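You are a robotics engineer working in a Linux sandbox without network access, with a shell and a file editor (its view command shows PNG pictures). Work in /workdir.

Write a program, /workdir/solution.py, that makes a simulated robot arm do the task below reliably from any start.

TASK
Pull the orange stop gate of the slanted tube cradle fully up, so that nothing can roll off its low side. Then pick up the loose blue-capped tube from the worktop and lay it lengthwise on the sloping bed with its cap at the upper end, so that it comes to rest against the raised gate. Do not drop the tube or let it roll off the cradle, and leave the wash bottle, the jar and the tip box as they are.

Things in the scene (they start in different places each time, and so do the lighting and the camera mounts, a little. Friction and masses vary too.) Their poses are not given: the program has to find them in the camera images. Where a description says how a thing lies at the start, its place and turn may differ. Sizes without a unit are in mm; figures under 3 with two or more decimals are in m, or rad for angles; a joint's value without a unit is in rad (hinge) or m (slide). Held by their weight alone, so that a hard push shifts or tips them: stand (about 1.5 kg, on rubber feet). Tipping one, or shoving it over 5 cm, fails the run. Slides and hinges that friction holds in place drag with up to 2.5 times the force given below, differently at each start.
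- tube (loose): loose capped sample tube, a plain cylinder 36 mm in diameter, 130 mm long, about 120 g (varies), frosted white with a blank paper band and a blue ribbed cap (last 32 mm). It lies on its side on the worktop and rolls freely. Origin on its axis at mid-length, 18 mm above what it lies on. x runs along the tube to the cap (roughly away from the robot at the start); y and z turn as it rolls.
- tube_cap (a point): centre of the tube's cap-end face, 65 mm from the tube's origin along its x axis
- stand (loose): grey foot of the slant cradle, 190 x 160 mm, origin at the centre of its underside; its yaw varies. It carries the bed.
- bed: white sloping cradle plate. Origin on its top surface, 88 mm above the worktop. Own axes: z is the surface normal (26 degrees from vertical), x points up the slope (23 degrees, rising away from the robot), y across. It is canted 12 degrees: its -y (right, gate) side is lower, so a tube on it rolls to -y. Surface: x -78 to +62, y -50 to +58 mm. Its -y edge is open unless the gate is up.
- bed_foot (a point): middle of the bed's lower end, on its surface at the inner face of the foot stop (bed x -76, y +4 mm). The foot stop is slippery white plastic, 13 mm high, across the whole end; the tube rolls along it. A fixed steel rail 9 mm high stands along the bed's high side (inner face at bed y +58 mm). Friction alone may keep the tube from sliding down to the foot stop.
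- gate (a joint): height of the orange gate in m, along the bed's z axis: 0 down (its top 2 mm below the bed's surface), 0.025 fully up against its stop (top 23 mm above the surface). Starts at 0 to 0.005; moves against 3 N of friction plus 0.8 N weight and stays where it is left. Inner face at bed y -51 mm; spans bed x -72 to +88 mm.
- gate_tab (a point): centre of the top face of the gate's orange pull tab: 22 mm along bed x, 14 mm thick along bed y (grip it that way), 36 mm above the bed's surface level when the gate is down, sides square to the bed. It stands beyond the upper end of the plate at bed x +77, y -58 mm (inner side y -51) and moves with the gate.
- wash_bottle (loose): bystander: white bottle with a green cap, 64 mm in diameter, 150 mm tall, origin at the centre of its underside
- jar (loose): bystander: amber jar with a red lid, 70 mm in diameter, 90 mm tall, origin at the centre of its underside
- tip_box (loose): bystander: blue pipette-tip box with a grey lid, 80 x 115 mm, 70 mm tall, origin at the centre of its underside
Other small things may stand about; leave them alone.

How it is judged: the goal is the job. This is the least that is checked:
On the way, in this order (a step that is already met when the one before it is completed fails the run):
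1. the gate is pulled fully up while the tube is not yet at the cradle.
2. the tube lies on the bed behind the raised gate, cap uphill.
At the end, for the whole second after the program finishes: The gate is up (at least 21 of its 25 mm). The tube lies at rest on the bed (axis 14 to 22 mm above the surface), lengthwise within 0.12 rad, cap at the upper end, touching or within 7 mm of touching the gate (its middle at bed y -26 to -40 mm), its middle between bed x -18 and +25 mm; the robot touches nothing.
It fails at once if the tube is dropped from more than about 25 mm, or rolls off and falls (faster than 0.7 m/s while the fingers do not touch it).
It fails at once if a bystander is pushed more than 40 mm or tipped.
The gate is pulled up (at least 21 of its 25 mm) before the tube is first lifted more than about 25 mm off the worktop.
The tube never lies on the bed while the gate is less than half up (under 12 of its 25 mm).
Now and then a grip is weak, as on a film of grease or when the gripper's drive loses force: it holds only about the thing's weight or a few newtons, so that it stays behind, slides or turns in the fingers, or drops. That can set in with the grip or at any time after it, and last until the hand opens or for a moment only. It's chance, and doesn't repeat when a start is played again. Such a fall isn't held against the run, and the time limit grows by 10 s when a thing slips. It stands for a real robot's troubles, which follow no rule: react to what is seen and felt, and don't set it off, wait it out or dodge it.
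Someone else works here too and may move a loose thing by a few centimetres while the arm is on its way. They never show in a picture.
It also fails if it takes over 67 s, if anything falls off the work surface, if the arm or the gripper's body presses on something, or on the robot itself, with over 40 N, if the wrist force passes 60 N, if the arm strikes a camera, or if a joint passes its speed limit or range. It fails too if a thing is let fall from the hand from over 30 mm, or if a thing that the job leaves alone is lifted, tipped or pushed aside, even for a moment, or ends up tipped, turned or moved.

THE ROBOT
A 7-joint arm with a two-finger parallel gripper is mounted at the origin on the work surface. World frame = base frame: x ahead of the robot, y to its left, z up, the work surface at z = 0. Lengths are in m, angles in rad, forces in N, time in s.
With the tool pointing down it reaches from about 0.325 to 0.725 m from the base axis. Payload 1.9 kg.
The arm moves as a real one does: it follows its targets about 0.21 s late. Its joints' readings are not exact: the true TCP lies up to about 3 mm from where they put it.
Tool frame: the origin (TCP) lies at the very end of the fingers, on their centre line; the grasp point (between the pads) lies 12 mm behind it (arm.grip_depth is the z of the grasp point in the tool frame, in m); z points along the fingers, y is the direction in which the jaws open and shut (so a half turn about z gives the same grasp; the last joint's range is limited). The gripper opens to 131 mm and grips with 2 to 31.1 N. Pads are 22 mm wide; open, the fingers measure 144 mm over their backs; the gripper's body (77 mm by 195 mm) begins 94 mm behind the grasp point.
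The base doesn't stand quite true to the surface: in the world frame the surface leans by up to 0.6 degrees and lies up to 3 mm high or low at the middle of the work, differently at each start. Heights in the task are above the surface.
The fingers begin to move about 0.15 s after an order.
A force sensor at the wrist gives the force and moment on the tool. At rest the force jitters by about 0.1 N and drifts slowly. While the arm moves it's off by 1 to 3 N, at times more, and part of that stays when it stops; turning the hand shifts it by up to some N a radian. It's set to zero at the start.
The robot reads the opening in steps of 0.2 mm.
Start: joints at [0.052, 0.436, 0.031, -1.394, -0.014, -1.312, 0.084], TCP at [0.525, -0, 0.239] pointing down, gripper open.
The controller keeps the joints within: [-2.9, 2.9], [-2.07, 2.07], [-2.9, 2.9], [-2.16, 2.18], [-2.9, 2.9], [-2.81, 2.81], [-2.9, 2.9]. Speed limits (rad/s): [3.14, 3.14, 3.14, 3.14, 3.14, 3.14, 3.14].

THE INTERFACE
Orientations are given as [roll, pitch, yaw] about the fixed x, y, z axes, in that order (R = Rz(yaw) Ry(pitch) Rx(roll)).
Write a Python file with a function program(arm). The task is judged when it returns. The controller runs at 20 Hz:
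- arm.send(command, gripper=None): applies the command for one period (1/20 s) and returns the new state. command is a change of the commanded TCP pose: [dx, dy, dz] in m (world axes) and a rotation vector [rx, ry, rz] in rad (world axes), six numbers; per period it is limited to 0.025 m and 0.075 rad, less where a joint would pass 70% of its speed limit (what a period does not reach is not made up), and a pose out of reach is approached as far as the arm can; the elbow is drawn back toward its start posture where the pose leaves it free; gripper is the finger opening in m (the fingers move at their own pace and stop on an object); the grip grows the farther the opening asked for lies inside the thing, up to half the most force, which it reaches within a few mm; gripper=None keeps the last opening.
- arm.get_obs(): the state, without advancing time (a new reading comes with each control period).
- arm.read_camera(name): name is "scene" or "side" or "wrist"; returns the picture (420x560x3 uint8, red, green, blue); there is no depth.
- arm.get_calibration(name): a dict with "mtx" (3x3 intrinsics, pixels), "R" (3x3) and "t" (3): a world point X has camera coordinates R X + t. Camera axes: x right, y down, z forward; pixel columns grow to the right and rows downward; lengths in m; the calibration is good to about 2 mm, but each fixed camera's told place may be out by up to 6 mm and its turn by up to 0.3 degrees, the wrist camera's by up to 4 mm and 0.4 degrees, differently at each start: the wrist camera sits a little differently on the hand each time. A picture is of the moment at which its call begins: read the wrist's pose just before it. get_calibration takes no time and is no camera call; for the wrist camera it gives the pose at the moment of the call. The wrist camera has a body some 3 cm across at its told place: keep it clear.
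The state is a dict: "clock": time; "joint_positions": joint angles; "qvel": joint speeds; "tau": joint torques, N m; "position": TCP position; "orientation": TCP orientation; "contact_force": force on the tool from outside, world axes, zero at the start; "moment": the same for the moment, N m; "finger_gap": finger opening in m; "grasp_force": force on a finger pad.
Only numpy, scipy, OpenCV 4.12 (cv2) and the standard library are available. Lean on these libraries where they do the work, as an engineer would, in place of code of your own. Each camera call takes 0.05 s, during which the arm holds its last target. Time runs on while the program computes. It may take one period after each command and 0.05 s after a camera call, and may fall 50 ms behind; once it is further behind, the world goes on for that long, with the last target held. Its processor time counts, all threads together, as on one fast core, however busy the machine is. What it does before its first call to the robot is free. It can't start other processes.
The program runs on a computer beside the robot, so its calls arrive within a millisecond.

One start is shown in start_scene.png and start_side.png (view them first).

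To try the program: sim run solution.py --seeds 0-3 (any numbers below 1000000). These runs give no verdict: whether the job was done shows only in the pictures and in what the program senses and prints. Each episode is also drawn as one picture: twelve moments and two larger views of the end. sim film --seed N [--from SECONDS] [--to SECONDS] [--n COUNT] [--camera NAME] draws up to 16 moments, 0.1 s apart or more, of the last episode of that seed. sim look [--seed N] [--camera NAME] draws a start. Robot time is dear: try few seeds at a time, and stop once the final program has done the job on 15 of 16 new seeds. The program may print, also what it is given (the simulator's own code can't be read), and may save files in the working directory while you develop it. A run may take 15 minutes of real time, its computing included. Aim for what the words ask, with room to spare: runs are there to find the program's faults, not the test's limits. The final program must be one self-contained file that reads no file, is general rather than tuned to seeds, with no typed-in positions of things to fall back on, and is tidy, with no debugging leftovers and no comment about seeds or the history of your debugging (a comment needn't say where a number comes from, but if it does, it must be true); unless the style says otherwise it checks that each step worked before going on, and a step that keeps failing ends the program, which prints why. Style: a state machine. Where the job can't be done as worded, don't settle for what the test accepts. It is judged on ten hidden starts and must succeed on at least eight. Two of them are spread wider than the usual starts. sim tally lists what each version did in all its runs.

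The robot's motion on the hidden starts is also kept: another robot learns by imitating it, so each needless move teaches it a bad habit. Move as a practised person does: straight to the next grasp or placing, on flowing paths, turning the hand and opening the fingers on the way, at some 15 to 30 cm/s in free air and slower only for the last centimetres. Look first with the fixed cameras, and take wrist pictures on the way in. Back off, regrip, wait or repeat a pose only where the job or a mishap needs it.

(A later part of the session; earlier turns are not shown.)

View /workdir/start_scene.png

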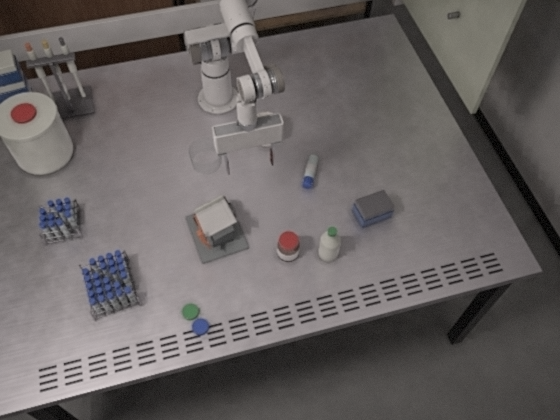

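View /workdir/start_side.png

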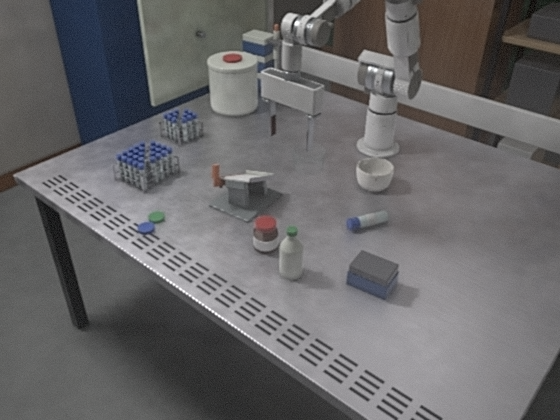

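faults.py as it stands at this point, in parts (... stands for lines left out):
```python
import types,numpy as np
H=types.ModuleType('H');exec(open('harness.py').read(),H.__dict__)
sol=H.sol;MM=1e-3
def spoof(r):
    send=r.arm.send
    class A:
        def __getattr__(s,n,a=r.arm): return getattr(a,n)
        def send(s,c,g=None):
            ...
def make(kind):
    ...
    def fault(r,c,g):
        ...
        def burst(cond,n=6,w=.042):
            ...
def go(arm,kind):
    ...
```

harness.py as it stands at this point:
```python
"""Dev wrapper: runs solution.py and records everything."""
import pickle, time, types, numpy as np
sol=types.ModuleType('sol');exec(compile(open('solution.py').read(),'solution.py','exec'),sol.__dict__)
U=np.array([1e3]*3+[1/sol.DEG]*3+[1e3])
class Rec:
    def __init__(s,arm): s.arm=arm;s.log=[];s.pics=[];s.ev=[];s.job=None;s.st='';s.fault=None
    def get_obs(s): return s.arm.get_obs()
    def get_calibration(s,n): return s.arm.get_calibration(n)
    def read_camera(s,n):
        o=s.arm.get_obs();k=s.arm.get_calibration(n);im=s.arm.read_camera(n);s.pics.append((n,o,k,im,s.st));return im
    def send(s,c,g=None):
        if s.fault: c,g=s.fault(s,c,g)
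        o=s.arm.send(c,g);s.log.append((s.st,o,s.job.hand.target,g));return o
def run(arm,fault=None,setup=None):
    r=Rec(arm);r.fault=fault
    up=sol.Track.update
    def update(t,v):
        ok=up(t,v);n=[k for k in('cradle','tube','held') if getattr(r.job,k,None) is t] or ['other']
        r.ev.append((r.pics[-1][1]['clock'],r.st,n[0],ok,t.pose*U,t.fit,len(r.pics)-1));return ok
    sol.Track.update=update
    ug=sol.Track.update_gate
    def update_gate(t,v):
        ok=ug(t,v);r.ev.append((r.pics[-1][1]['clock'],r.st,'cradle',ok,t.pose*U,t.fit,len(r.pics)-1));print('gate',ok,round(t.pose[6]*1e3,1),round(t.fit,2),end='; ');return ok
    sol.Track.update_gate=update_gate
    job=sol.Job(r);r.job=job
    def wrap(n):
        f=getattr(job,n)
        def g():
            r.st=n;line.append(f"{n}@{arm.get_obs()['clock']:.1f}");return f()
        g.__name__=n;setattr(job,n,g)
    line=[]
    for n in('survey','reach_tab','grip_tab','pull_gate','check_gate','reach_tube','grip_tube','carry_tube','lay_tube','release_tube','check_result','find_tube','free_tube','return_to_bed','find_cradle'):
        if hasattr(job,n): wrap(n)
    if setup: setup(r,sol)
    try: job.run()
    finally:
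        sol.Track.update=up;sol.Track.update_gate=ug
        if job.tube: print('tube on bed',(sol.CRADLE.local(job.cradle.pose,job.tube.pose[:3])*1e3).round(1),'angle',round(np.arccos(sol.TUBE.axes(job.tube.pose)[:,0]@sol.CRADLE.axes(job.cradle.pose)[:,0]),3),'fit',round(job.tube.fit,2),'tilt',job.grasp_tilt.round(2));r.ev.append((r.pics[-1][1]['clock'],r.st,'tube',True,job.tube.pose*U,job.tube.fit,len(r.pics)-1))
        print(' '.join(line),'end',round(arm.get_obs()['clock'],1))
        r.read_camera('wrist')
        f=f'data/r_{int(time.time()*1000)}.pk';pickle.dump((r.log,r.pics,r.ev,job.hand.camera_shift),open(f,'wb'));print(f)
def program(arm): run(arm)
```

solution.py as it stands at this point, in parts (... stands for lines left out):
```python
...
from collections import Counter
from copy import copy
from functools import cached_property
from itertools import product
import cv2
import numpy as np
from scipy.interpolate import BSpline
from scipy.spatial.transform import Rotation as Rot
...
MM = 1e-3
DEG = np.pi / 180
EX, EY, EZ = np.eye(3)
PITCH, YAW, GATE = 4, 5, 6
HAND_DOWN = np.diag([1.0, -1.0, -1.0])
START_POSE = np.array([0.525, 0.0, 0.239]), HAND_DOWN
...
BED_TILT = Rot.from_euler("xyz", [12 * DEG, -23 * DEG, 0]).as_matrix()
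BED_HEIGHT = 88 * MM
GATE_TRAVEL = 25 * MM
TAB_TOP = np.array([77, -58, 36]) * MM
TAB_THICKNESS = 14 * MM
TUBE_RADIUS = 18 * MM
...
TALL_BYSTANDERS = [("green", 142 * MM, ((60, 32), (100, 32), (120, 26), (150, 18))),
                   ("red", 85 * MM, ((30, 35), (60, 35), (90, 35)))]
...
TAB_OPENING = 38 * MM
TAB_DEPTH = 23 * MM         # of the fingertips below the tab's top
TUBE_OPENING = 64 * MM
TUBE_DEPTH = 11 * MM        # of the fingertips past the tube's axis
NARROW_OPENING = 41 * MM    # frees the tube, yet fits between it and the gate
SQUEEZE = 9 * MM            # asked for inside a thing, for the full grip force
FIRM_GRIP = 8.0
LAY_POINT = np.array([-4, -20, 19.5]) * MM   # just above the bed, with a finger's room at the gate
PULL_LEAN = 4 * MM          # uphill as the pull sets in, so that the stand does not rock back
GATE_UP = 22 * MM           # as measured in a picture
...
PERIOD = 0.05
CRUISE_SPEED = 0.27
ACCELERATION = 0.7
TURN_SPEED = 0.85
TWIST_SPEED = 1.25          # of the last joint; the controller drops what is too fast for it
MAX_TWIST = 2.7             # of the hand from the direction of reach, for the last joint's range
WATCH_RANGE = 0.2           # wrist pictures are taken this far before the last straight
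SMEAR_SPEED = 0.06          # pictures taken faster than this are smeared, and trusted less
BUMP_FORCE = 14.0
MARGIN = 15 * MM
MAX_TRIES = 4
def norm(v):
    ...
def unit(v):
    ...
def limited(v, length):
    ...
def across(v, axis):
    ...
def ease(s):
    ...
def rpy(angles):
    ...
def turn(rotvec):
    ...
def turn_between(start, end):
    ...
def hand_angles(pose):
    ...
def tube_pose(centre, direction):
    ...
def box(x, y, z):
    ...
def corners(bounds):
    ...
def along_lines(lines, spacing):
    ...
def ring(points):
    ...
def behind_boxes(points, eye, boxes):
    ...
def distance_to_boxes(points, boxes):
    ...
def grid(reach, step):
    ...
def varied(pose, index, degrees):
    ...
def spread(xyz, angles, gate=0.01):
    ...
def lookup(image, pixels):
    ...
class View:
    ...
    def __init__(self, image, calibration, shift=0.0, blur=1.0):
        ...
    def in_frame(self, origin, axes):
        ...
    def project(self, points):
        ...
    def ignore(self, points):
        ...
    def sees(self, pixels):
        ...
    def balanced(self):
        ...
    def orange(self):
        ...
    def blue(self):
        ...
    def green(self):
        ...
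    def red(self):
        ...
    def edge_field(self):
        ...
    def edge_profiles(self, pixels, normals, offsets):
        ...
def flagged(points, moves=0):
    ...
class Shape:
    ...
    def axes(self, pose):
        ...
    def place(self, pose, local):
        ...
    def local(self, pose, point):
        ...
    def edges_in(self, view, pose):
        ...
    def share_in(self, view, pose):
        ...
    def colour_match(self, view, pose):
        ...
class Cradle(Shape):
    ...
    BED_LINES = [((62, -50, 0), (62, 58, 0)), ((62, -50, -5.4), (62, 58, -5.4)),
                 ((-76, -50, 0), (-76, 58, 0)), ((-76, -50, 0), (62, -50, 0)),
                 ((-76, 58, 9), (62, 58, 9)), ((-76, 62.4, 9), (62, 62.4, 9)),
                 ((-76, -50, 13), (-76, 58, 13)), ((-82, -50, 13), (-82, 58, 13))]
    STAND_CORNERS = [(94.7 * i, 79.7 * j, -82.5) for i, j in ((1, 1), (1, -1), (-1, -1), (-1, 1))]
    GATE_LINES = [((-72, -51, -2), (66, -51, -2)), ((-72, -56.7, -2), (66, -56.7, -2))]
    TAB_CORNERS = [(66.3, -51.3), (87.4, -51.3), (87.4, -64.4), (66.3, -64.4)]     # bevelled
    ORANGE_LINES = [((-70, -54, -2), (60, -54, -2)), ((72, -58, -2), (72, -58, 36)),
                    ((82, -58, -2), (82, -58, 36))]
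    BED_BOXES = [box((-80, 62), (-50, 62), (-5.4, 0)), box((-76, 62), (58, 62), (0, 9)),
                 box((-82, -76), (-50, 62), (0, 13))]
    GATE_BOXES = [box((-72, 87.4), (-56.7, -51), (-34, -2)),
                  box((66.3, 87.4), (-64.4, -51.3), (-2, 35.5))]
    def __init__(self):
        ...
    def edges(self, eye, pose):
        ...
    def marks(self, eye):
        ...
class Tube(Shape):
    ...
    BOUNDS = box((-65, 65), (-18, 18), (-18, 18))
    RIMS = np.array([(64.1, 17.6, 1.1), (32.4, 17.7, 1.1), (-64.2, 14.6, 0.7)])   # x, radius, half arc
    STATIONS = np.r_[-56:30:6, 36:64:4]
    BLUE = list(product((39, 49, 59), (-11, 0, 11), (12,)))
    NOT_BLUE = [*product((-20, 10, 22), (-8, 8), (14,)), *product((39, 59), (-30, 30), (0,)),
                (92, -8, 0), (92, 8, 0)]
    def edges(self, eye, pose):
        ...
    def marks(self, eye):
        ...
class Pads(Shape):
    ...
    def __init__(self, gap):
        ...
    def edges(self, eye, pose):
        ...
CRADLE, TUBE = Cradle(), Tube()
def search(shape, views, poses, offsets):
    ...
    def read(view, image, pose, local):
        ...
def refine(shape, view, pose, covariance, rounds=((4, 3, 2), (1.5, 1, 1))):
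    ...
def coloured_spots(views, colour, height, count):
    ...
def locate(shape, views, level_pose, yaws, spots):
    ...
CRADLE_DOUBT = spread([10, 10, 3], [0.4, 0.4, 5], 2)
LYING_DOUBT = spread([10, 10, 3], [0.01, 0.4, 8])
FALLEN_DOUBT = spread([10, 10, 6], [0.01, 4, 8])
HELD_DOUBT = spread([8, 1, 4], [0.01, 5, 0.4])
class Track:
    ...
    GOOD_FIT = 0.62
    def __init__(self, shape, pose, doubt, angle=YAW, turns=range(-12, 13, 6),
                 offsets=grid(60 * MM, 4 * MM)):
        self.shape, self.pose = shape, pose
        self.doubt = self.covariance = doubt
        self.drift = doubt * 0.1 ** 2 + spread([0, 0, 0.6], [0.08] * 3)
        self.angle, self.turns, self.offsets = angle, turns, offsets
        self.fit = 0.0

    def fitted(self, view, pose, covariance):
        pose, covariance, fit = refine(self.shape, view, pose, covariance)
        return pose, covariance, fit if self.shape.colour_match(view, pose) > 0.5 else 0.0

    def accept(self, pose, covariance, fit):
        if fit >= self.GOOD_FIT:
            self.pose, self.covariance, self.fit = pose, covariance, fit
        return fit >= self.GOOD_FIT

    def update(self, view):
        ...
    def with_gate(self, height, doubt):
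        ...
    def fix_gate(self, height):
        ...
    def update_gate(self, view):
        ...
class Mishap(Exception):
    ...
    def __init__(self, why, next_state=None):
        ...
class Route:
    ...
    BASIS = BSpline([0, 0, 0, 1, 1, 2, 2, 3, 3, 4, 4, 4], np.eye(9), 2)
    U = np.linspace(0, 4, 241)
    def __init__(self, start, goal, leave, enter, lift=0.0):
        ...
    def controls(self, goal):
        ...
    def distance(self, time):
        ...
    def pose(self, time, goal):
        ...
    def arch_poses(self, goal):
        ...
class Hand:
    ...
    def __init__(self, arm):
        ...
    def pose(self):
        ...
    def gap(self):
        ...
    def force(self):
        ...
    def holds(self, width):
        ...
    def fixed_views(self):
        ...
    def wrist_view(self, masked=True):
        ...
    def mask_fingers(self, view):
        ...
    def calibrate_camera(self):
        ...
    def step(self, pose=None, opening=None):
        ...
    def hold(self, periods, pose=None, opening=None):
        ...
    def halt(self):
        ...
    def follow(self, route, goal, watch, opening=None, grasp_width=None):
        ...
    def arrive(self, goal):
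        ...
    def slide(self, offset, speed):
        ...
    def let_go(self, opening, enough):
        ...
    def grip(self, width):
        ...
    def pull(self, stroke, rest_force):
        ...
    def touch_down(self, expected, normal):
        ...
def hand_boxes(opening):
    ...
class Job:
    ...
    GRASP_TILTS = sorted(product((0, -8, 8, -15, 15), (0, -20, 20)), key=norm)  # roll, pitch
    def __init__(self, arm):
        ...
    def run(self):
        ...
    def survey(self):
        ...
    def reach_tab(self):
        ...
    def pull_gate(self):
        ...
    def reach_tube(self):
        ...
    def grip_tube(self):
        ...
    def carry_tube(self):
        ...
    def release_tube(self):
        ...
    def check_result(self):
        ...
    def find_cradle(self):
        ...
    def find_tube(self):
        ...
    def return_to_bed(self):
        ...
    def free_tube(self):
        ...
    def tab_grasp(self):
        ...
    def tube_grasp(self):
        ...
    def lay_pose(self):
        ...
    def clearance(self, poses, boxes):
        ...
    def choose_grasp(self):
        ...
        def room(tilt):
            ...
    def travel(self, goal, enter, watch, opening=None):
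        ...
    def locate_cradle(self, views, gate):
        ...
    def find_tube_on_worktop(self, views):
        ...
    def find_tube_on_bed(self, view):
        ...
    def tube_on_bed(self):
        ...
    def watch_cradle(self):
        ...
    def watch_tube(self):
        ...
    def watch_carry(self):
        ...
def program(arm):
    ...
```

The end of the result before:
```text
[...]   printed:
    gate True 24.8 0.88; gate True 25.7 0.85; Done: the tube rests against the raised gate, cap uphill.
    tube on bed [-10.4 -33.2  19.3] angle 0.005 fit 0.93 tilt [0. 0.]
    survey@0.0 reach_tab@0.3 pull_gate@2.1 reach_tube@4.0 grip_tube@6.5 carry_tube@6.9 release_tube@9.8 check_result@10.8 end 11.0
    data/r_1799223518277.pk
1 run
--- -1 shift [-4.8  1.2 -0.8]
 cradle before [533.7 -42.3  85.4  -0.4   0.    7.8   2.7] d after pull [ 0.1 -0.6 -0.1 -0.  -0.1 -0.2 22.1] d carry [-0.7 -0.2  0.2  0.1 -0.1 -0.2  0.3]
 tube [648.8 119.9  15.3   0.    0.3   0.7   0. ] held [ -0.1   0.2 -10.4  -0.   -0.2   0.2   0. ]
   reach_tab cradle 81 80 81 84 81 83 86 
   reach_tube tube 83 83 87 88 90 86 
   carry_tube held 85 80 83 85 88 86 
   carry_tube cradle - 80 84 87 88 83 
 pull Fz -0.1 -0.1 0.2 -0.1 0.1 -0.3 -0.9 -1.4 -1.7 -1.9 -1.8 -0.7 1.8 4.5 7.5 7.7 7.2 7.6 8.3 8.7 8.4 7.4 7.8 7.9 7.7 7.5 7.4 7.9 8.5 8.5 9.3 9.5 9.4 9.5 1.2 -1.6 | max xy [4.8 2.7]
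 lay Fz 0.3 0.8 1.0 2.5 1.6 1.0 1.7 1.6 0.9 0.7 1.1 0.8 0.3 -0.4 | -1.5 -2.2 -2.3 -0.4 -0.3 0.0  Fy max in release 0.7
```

```bash
cd /workdir && python3 - <<'E'
s=open('solution.py').read()
s=s.replace("""        self.angle, self.turns, self.offsets = angle, turns, offsets
        self.fit = 0.0
""","""        self.angle, self.turns, self.offsets = angle, turns, offsets
""").replace("self.pose, self.covariance, self.fit = pose, covariance, fit","self.pose, self.covariance = pose, covariance")
s=s.replace('''    def fitted(self, view, pose, covariance):
''','''    def fitted(self, view, pose, covariance):
        """Pose, covariance and fit after refining; no fit unless the colour is right too."""
''')
open('solution.py','w').write(s)
h=open('harness.py').read()
h=h.replace("U=np.array([1e3]*3","""sol.Track.fit=0.0
_acc=sol.Track.accept
def _accept(t,p,c,f):
    ok=_acc(t,p,c,f)
    if ok: t.fit=f
    return ok
sol.Track.accept=_accept
U=np.array([1e3]*3""",1)
open('harness.py','w').write(h)
E
cp solution.py keep_final1.py; sim run solution.py --seeds 100-103
```

```text
seed 100: ran (13.08 s, 0.23 s of it while the program computed)
  peaks (forces smoothed over 0.04 s; joint_speed as a share of its limit): {'wrist_N': 7.37, 'joint_speed': 0.21}
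  printed:
    Done: the tube rests against the raised gate, cap uphill.
seed 101: ran (15.19 s, 0.24 s of it while the program computed)
  peaks (forces smoothed over 0.04 s; joint_speed as a share of its limit): {'wrist_N': 7.88, 'joint_speed': 0.35}
  printed:
    Done: the tube rests against the raised gate, cap uphill.
seed 102: ran (13.18 s, 0.18 s of it while the program computed)
  peaks (forces smoothed over 0.04 s; joint_speed as a share of its limit): {'wrist_N': 8.17, 'joint_speed': 0.28}; upsets: ['tube was moved 26 mm at 5.3 s']
  printed:
    Done: the tube rests against the raised gate, cap uphill.
seed 103: ran (14.57 s, 0.17 s of it while the program computed)
  peaks (forces smoothed over 0.04 s; joint_speed as a share of its limit): {'wrist_N': 9.78, 'joint_speed': 0.37}; upsets: ['tube was moved 18 mm at 6.3 s']
  printed:
    Done: the tube rests against the raised gate, cap uphill.
seed 100 drawn, picture: /workdir/pics/film_47_100.png
seed 101 drawn, picture: /workdir/pics/film_47_101.png
seed 102 drawn, picture: /workdir/pics/film_47_102.png
seed 103 drawn, picture: /workdir/pics/film_47_103.png
4 run
```

View /workdir/pics/film_47_100.png

View /workdir/pics/film_47_101.png

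View /workdir/pics/film_47_102.png

View /workdir/pics/film_47_103.png

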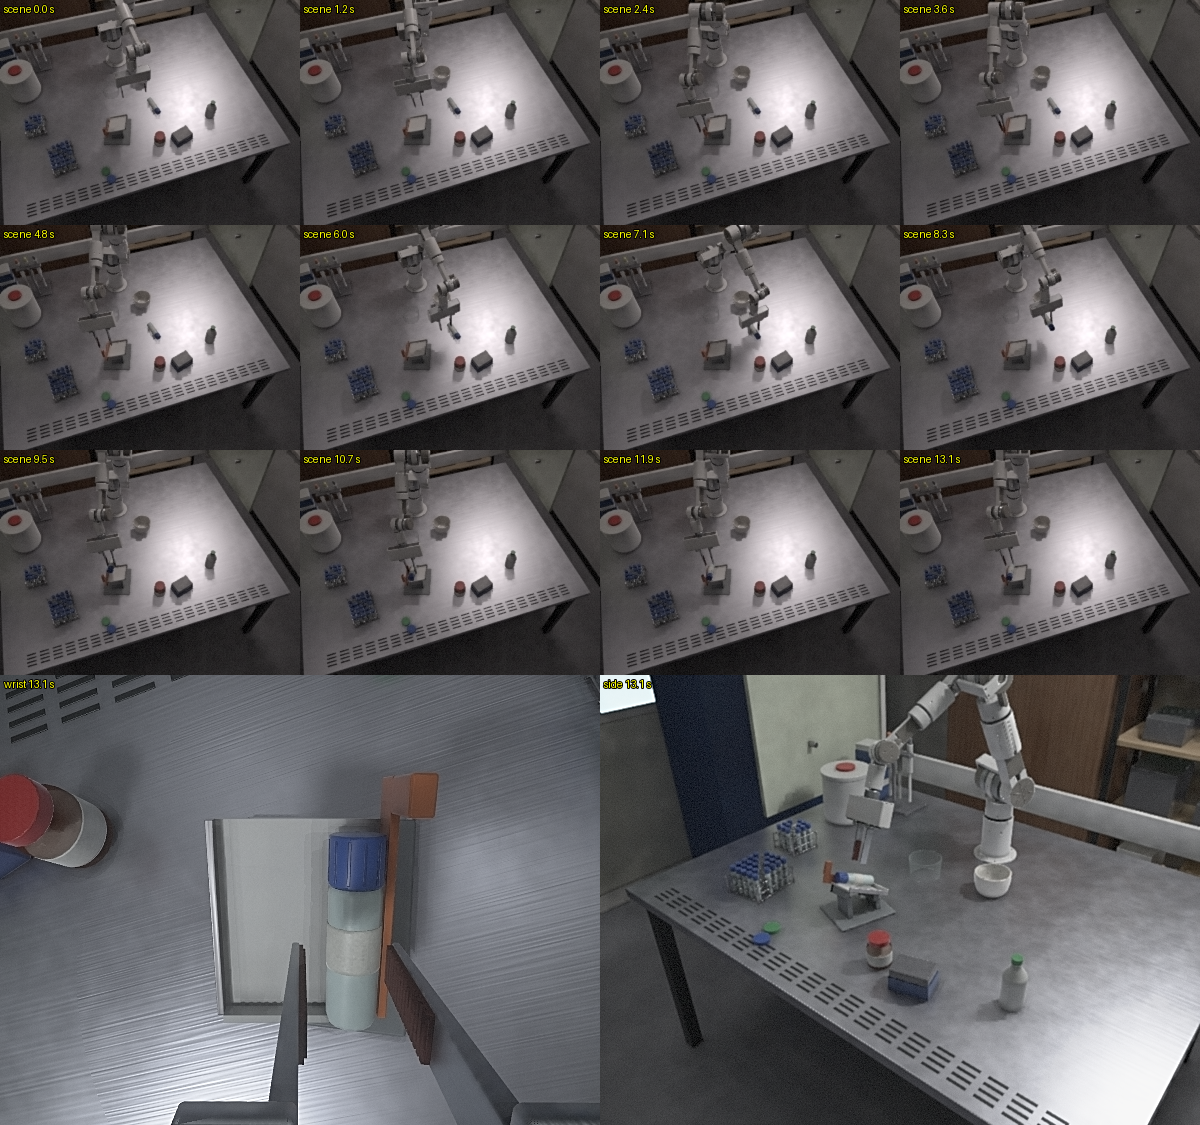

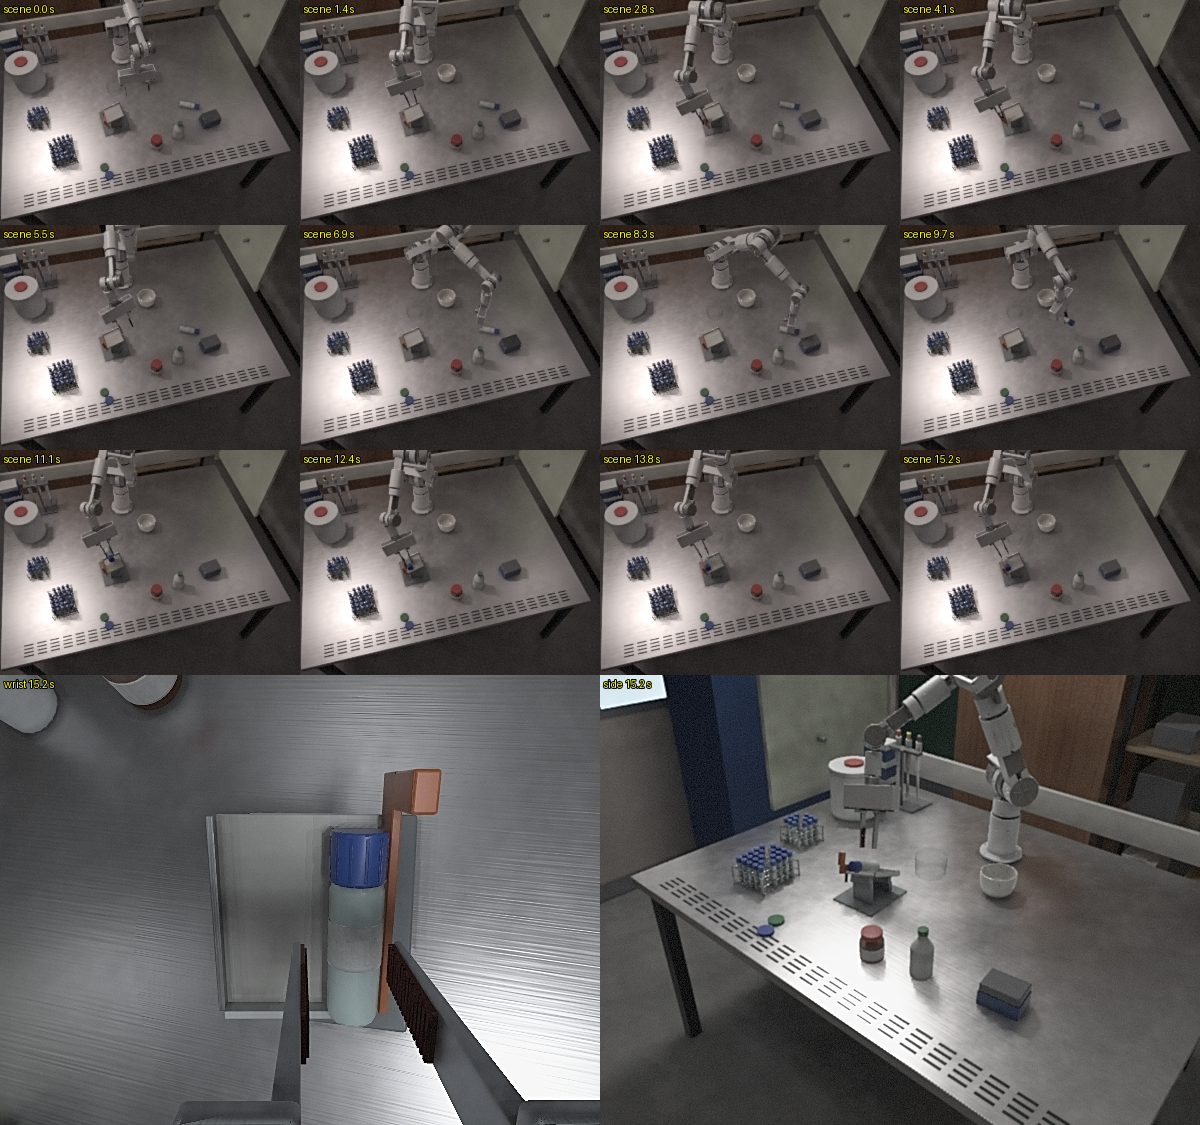

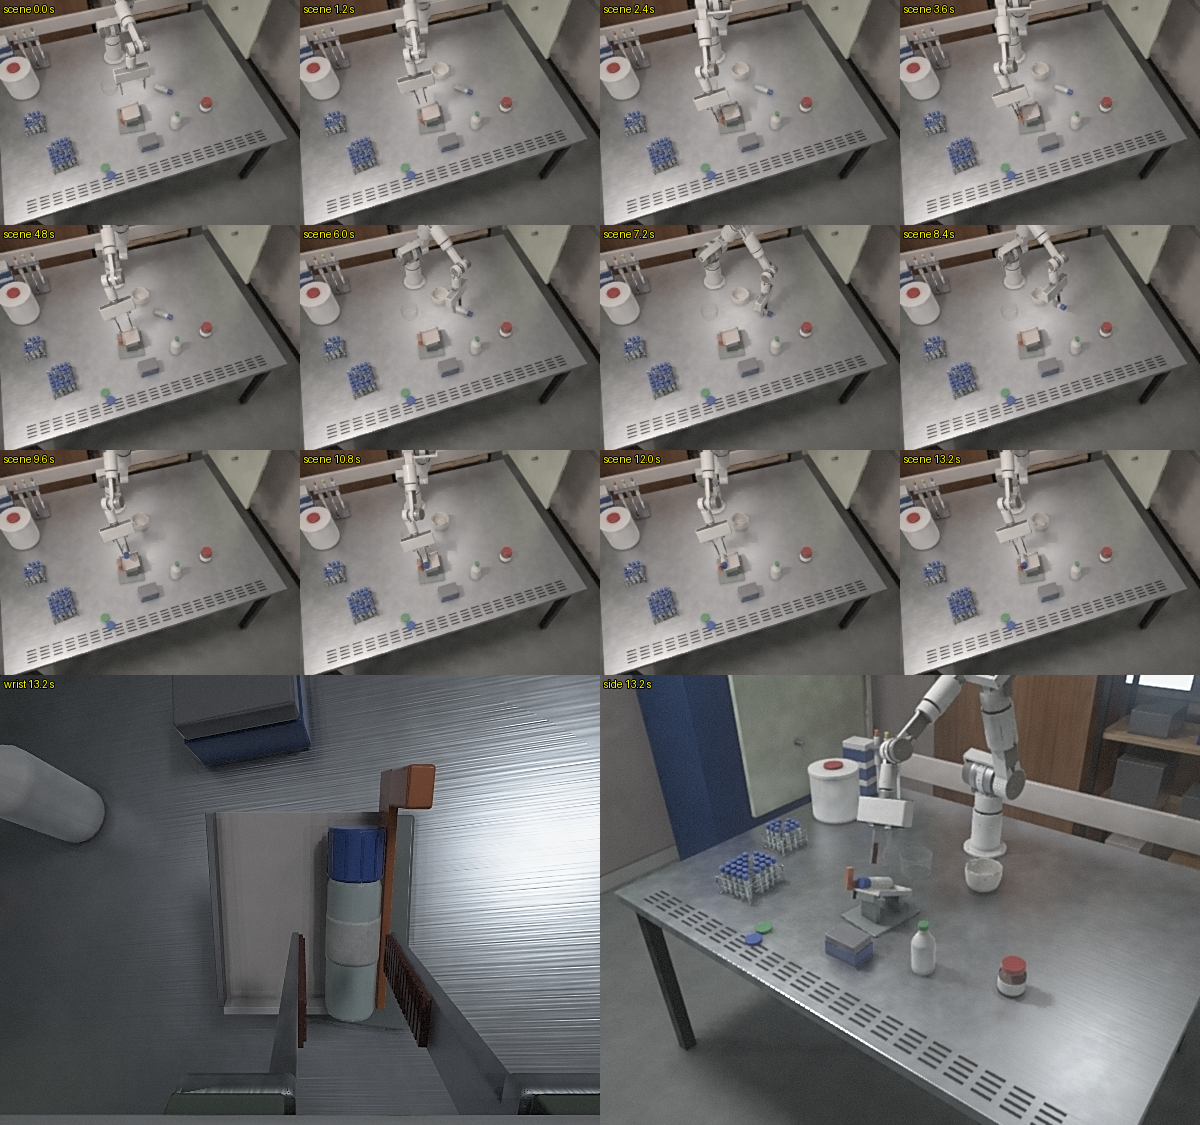

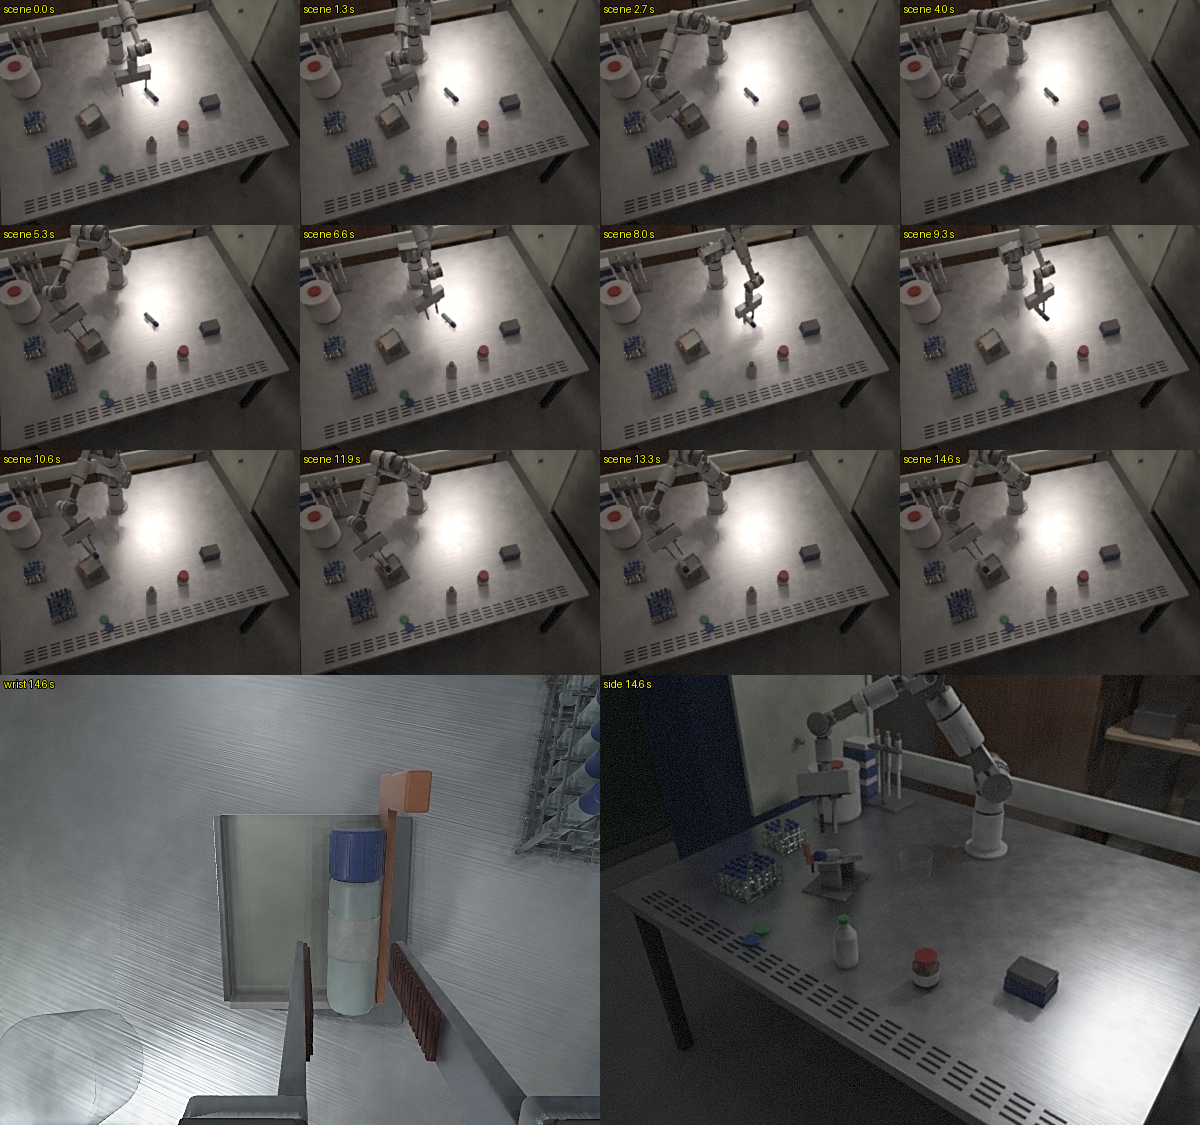

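```bash
cd /workdir && sim run solution.py --seeds 104-107
```

```text
seed 104: ran (13.37 s, 0.23 s of it while the program computed)
  peaks (forces smoothed over 0.04 s; joint_speed as a share of its limit): {'wrist_N': 7.82, 'joint_speed': 0.27}
  printed:
    Done: the tube rests against the raised gate, cap uphill.
seed 105: ran (12.91 s, 0.21 s of it while the program computed)
  peaks (forces smoothed over 0.04 s; joint_speed as a share of its limit): {'wrist_N': 8.59, 'joint_speed': 0.35}; upsets: ['tube was moved 29 mm at 5.3 s']
  printed:
    Done: the tube rests against the raised gate, cap uphill.
seed 106: ran (13.44 s, 0.19 s of it while the program computed)
  peaks (forces smoothed over 0.04 s; joint_speed as a share of its limit): {'wrist_N': 8.22, 'joint_speed': 0.35}
  printed:
    Done: the tube rests against the raised gate, cap uphill.
seed 107: ran (15.27 s, 0.17 s of it while the program computed)
  peaks (forces smoothed over 0.04 s; joint_speed as a share of its limit): {'wrist_N': 10.26, 'joint_speed': 0.4}
  printed:
    Done: the tube rests against the raised gate, cap uphill.
seed 104 drawn, picture: /workdir/pics/film_51_104.png
seed 105 drawn, picture: /workdir/pics/film_51_105.png
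seed 106 drawn, picture: /workdir/pics/film_51_106.png
seed 107 drawn, picture: /workdir/pics/film_51_107.png
4 run
```

```bash
cd /workdir && cat > ends.py <<'E'
import sys,glob,cv2,numpy as np
rows=[]
for s in sys.argv[1:]:
    f=sorted(glob.glob(f'pics/film_*_{s}.png'))[-1];im=cv2.imread(f)[675:]
    cv2.putText(im,s,(10,60),0,1.2,(0,255,255),2);rows.append(im)
cv2.imwrite('ends.png',np.vstack(rows))
E
python3 ends.py 104 105 106 107
```

View /workdir/ends.png

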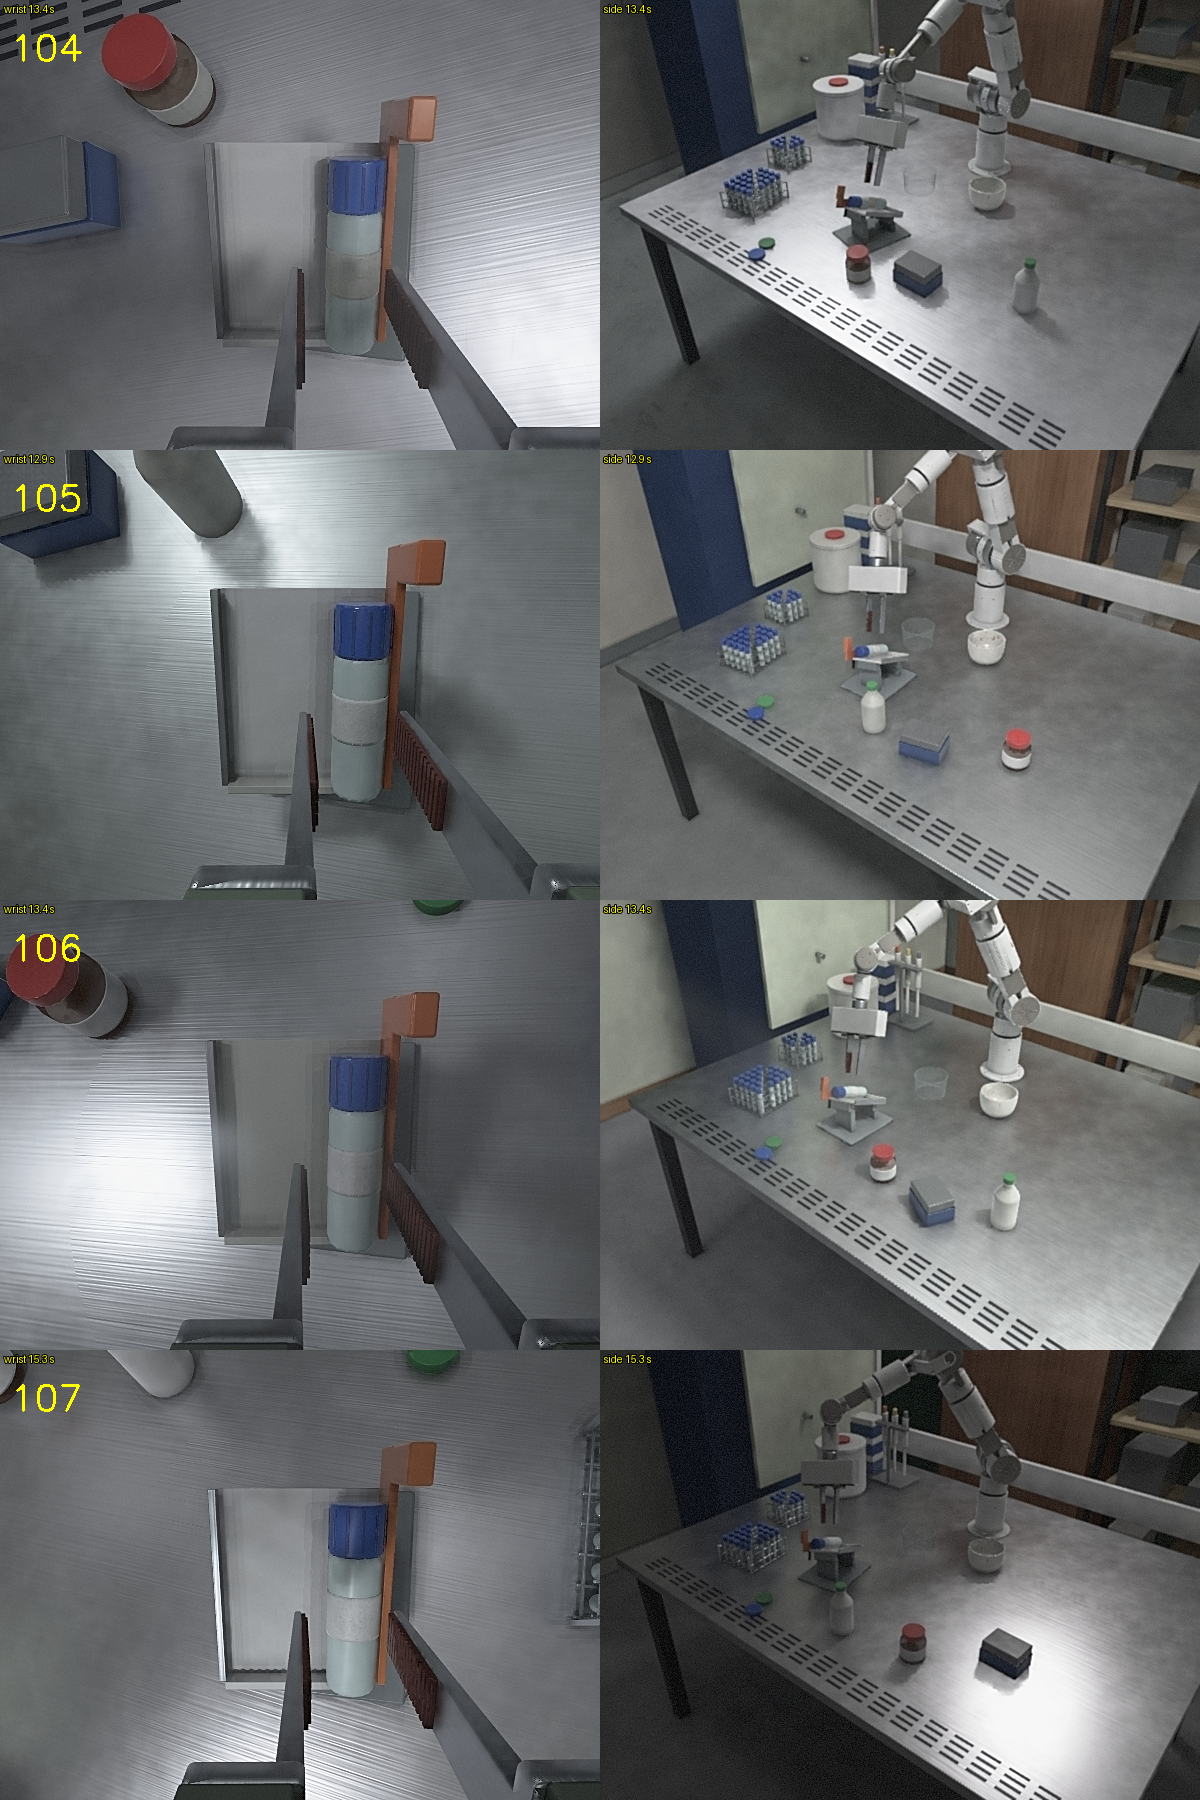

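```bash
cd /workdir && sim run solution.py --seeds 108-111 && python3 ends.py 108 109 110 111
```

View /workdir/ends.png

```text
seed 108: ran (13.28 s, 0.18 s of it while the program computed)
  peaks (forces smoothed over 0.04 s; joint_speed as a share of its limit): {'wrist_N': 9.1, 'joint_speed': 0.33}; upsets: ['tube was moved 27 mm at 5.4 s']
  printed:
    Done: the tube rests against the raised gate, cap uphill.
seed 109: ran (14.05 s, 0.2 s of it while the program computed)
  peaks (forces smoothed over 0.04 s; joint_speed as a share of its limit): {'wrist_N': 7.77, 'joint_speed': 0.27}
  printed:
    Done: the tube rests against the raised gate, cap uphill.
seed 110: ran (13.22 s, 0.17 s of it while the program computed)
  peaks (forces smoothed over 0.04 s; joint_speed as a share of its limit): {'wrist_N': 8.95, 'joint_speed': 0.41}
  printed:
    Done: the tube rests against the raised gate, cap uphill.
seed 111: ran (13.86 s, 0.21 s of it while the program computed)
  peaks (forces smoothed over 0.04 s; joint_speed as a share of its limit): {'wrist_N': 10.67, 'joint_speed': 0.43}
  printed:
    Done: the tube rests against the raised gate, cap uphill.
seed 108 drawn, picture: /workdir/pics/film_55_108.png
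seed 109 drawn, picture: /workdir/pics/film_55_109.png
seed 110 drawn, picture: /workdir/pics/film_55_110.png
seed 111 drawn, picture: /workdir/pics/film_55_111.png
4 run
```

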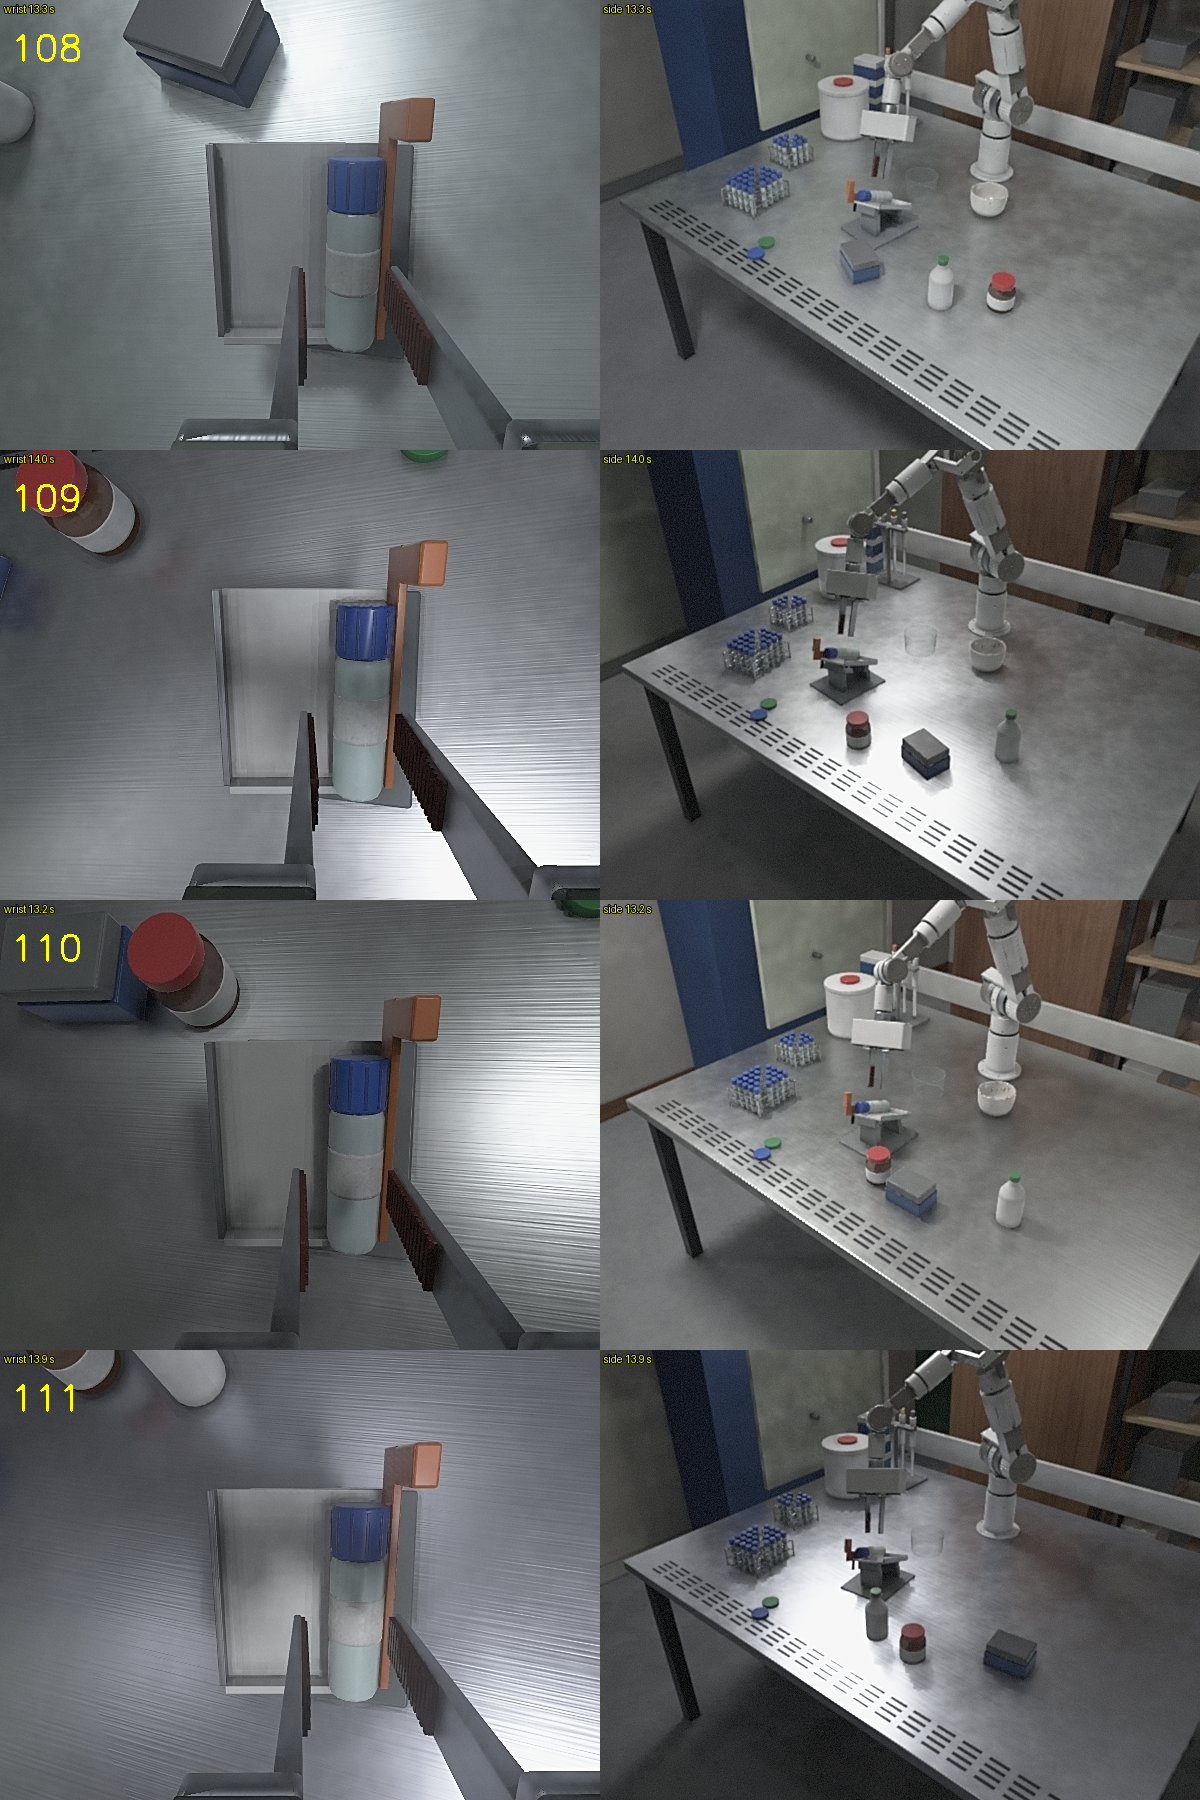

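```bash
cd /workdir && sim run solution.py --seeds 112-115 && python3 ends.py 112 113 114 115; sim tally | tail -4
```

View /workdir/ends.png

```text
seed 112: ran (13.58 s, 0.18 s of it while the program computed)
  peaks (forces smoothed over 0.04 s; joint_speed as a share of its limit): {'wrist_N': 9.08, 'joint_speed': 0.28}
  printed:
    Done: the tube rests against the raised gate, cap uphill.
seed 113: ran (15.47 s, 0.27 s of it while the program computed)
  peaks (forces smoothed over 0.04 s; joint_speed as a share of its limit): {'wrist_N': 7.61, 'joint_speed': 0.43}
  printed:
    Done: the tube rests against the raised gate, cap uphill.
seed 114: ran (13.38 s, 0.18 s of it while the program computed)
  peaks (forces smoothed over 0.04 s; joint_speed as a share of its limit): {'wrist_N': 8.87, 'joint_speed': 0.39}
  printed:
    Done: the tube rests against the raised gate, cap uphill.
seed 115: ran (13.4 s, 0.15 s of it while the program computed)
  peaks (forces smoothed over 0.04 s; joint_speed as a share of its limit): {'wrist_N': 7.74, 'joint_speed': 0.43}
  printed:
    Done: the tube rests against the raised gate, cap uphill.
seed 112 drawn, picture: /workdir/pics/film_59_112.png
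seed 113 drawn, picture: /workdir/pics/film_59_113.png
seed 114 drawn, picture: /workdir/pics/film_59_114.png
seed 115 drawn, picture: /workdir/pics/film_59_115.png
4 run
version 13, f_foot.py: 1 runs, on seeds 47; peak wrist force 11 N, highest fall 10 mm, largest shift of a thing to be left alone 0 mm
version 14, f_late.py: 1 runs, on seeds 47; peak wrist force 11 N, highest fall 0 mm, largest shift of a thing to be left alone 0 mm
version 15, f_pull.py: 2 runs, on seeds 43,47; peak wrist force 10 N, highest fall 0 mm, largest shift of a thing to be left alone 0 mm
version 16, solution.py as it stands: 16 runs, on seeds 100-115; peak wrist force 11 N, highest fall 0 mm, largest shift of a thing to be left alone 0 mm
```

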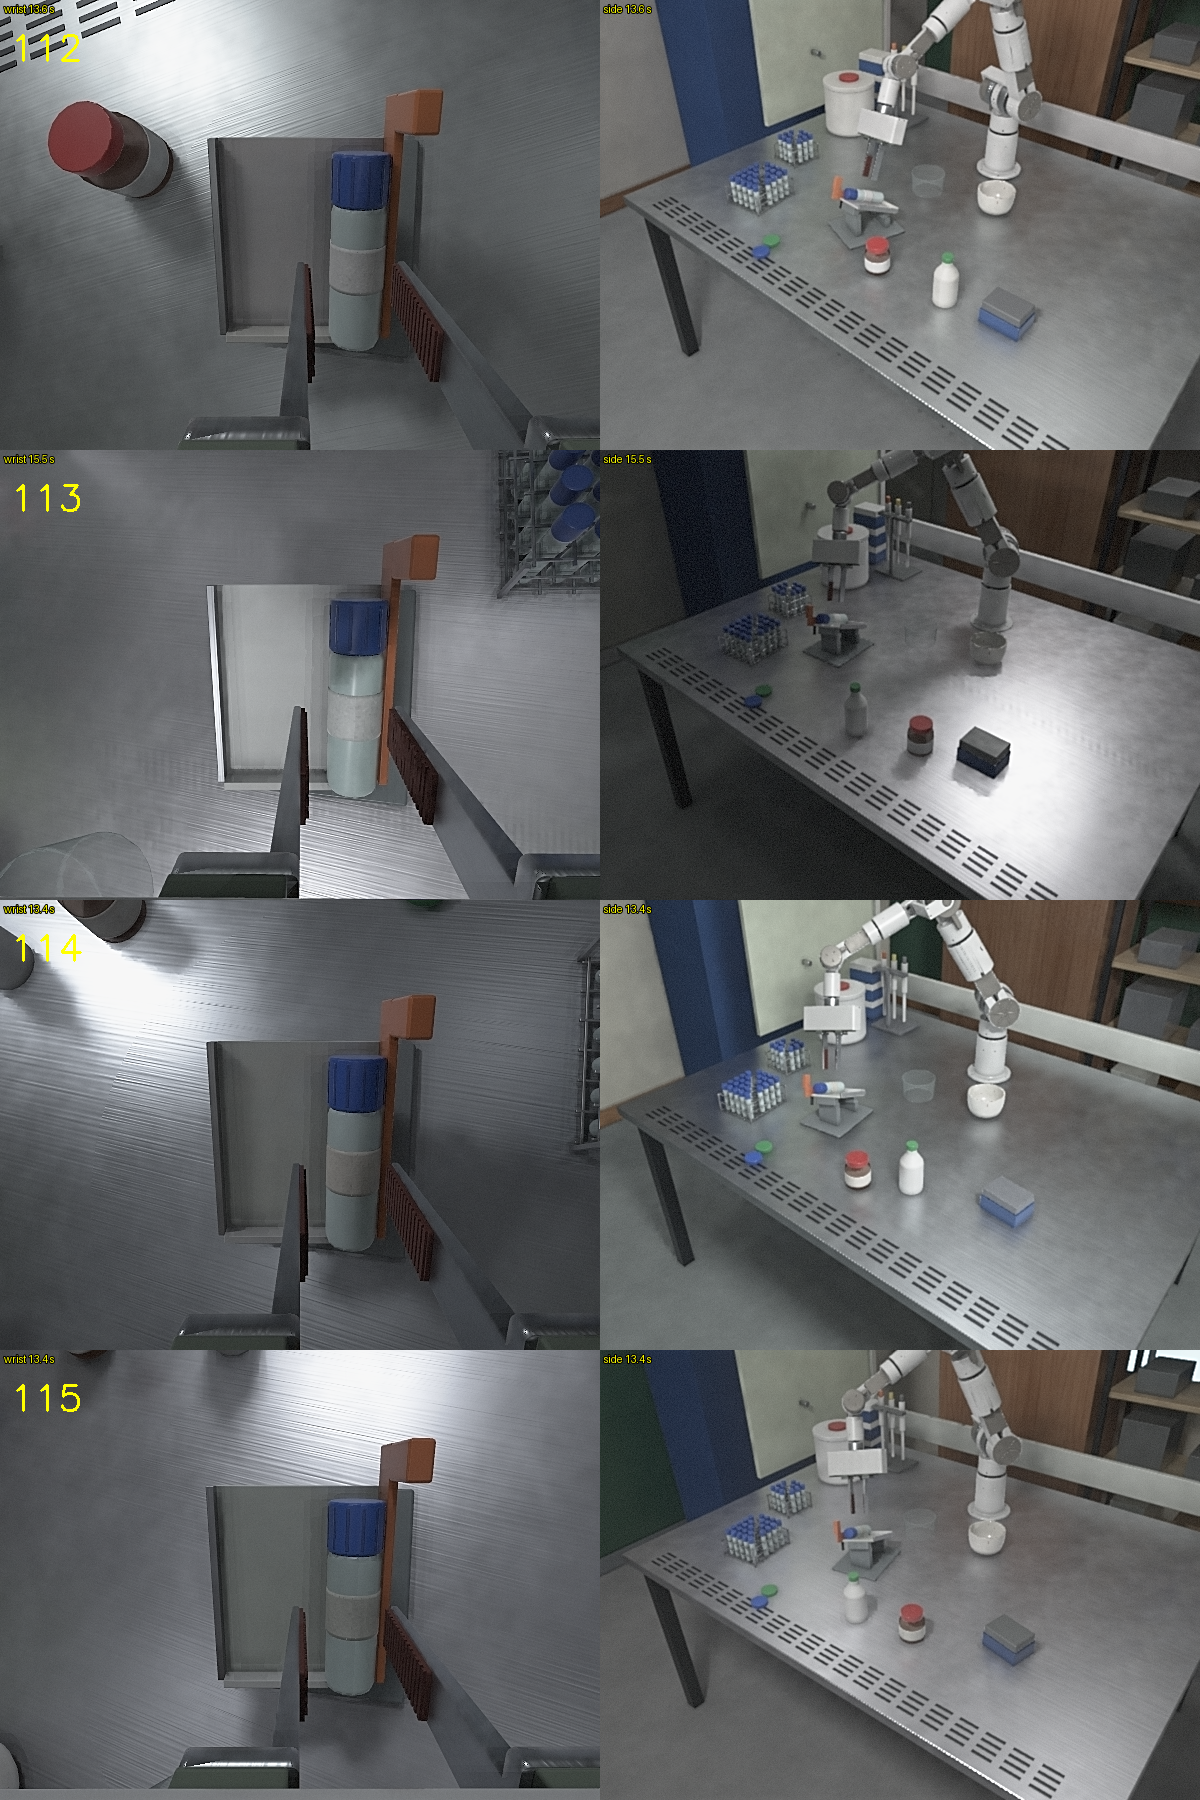

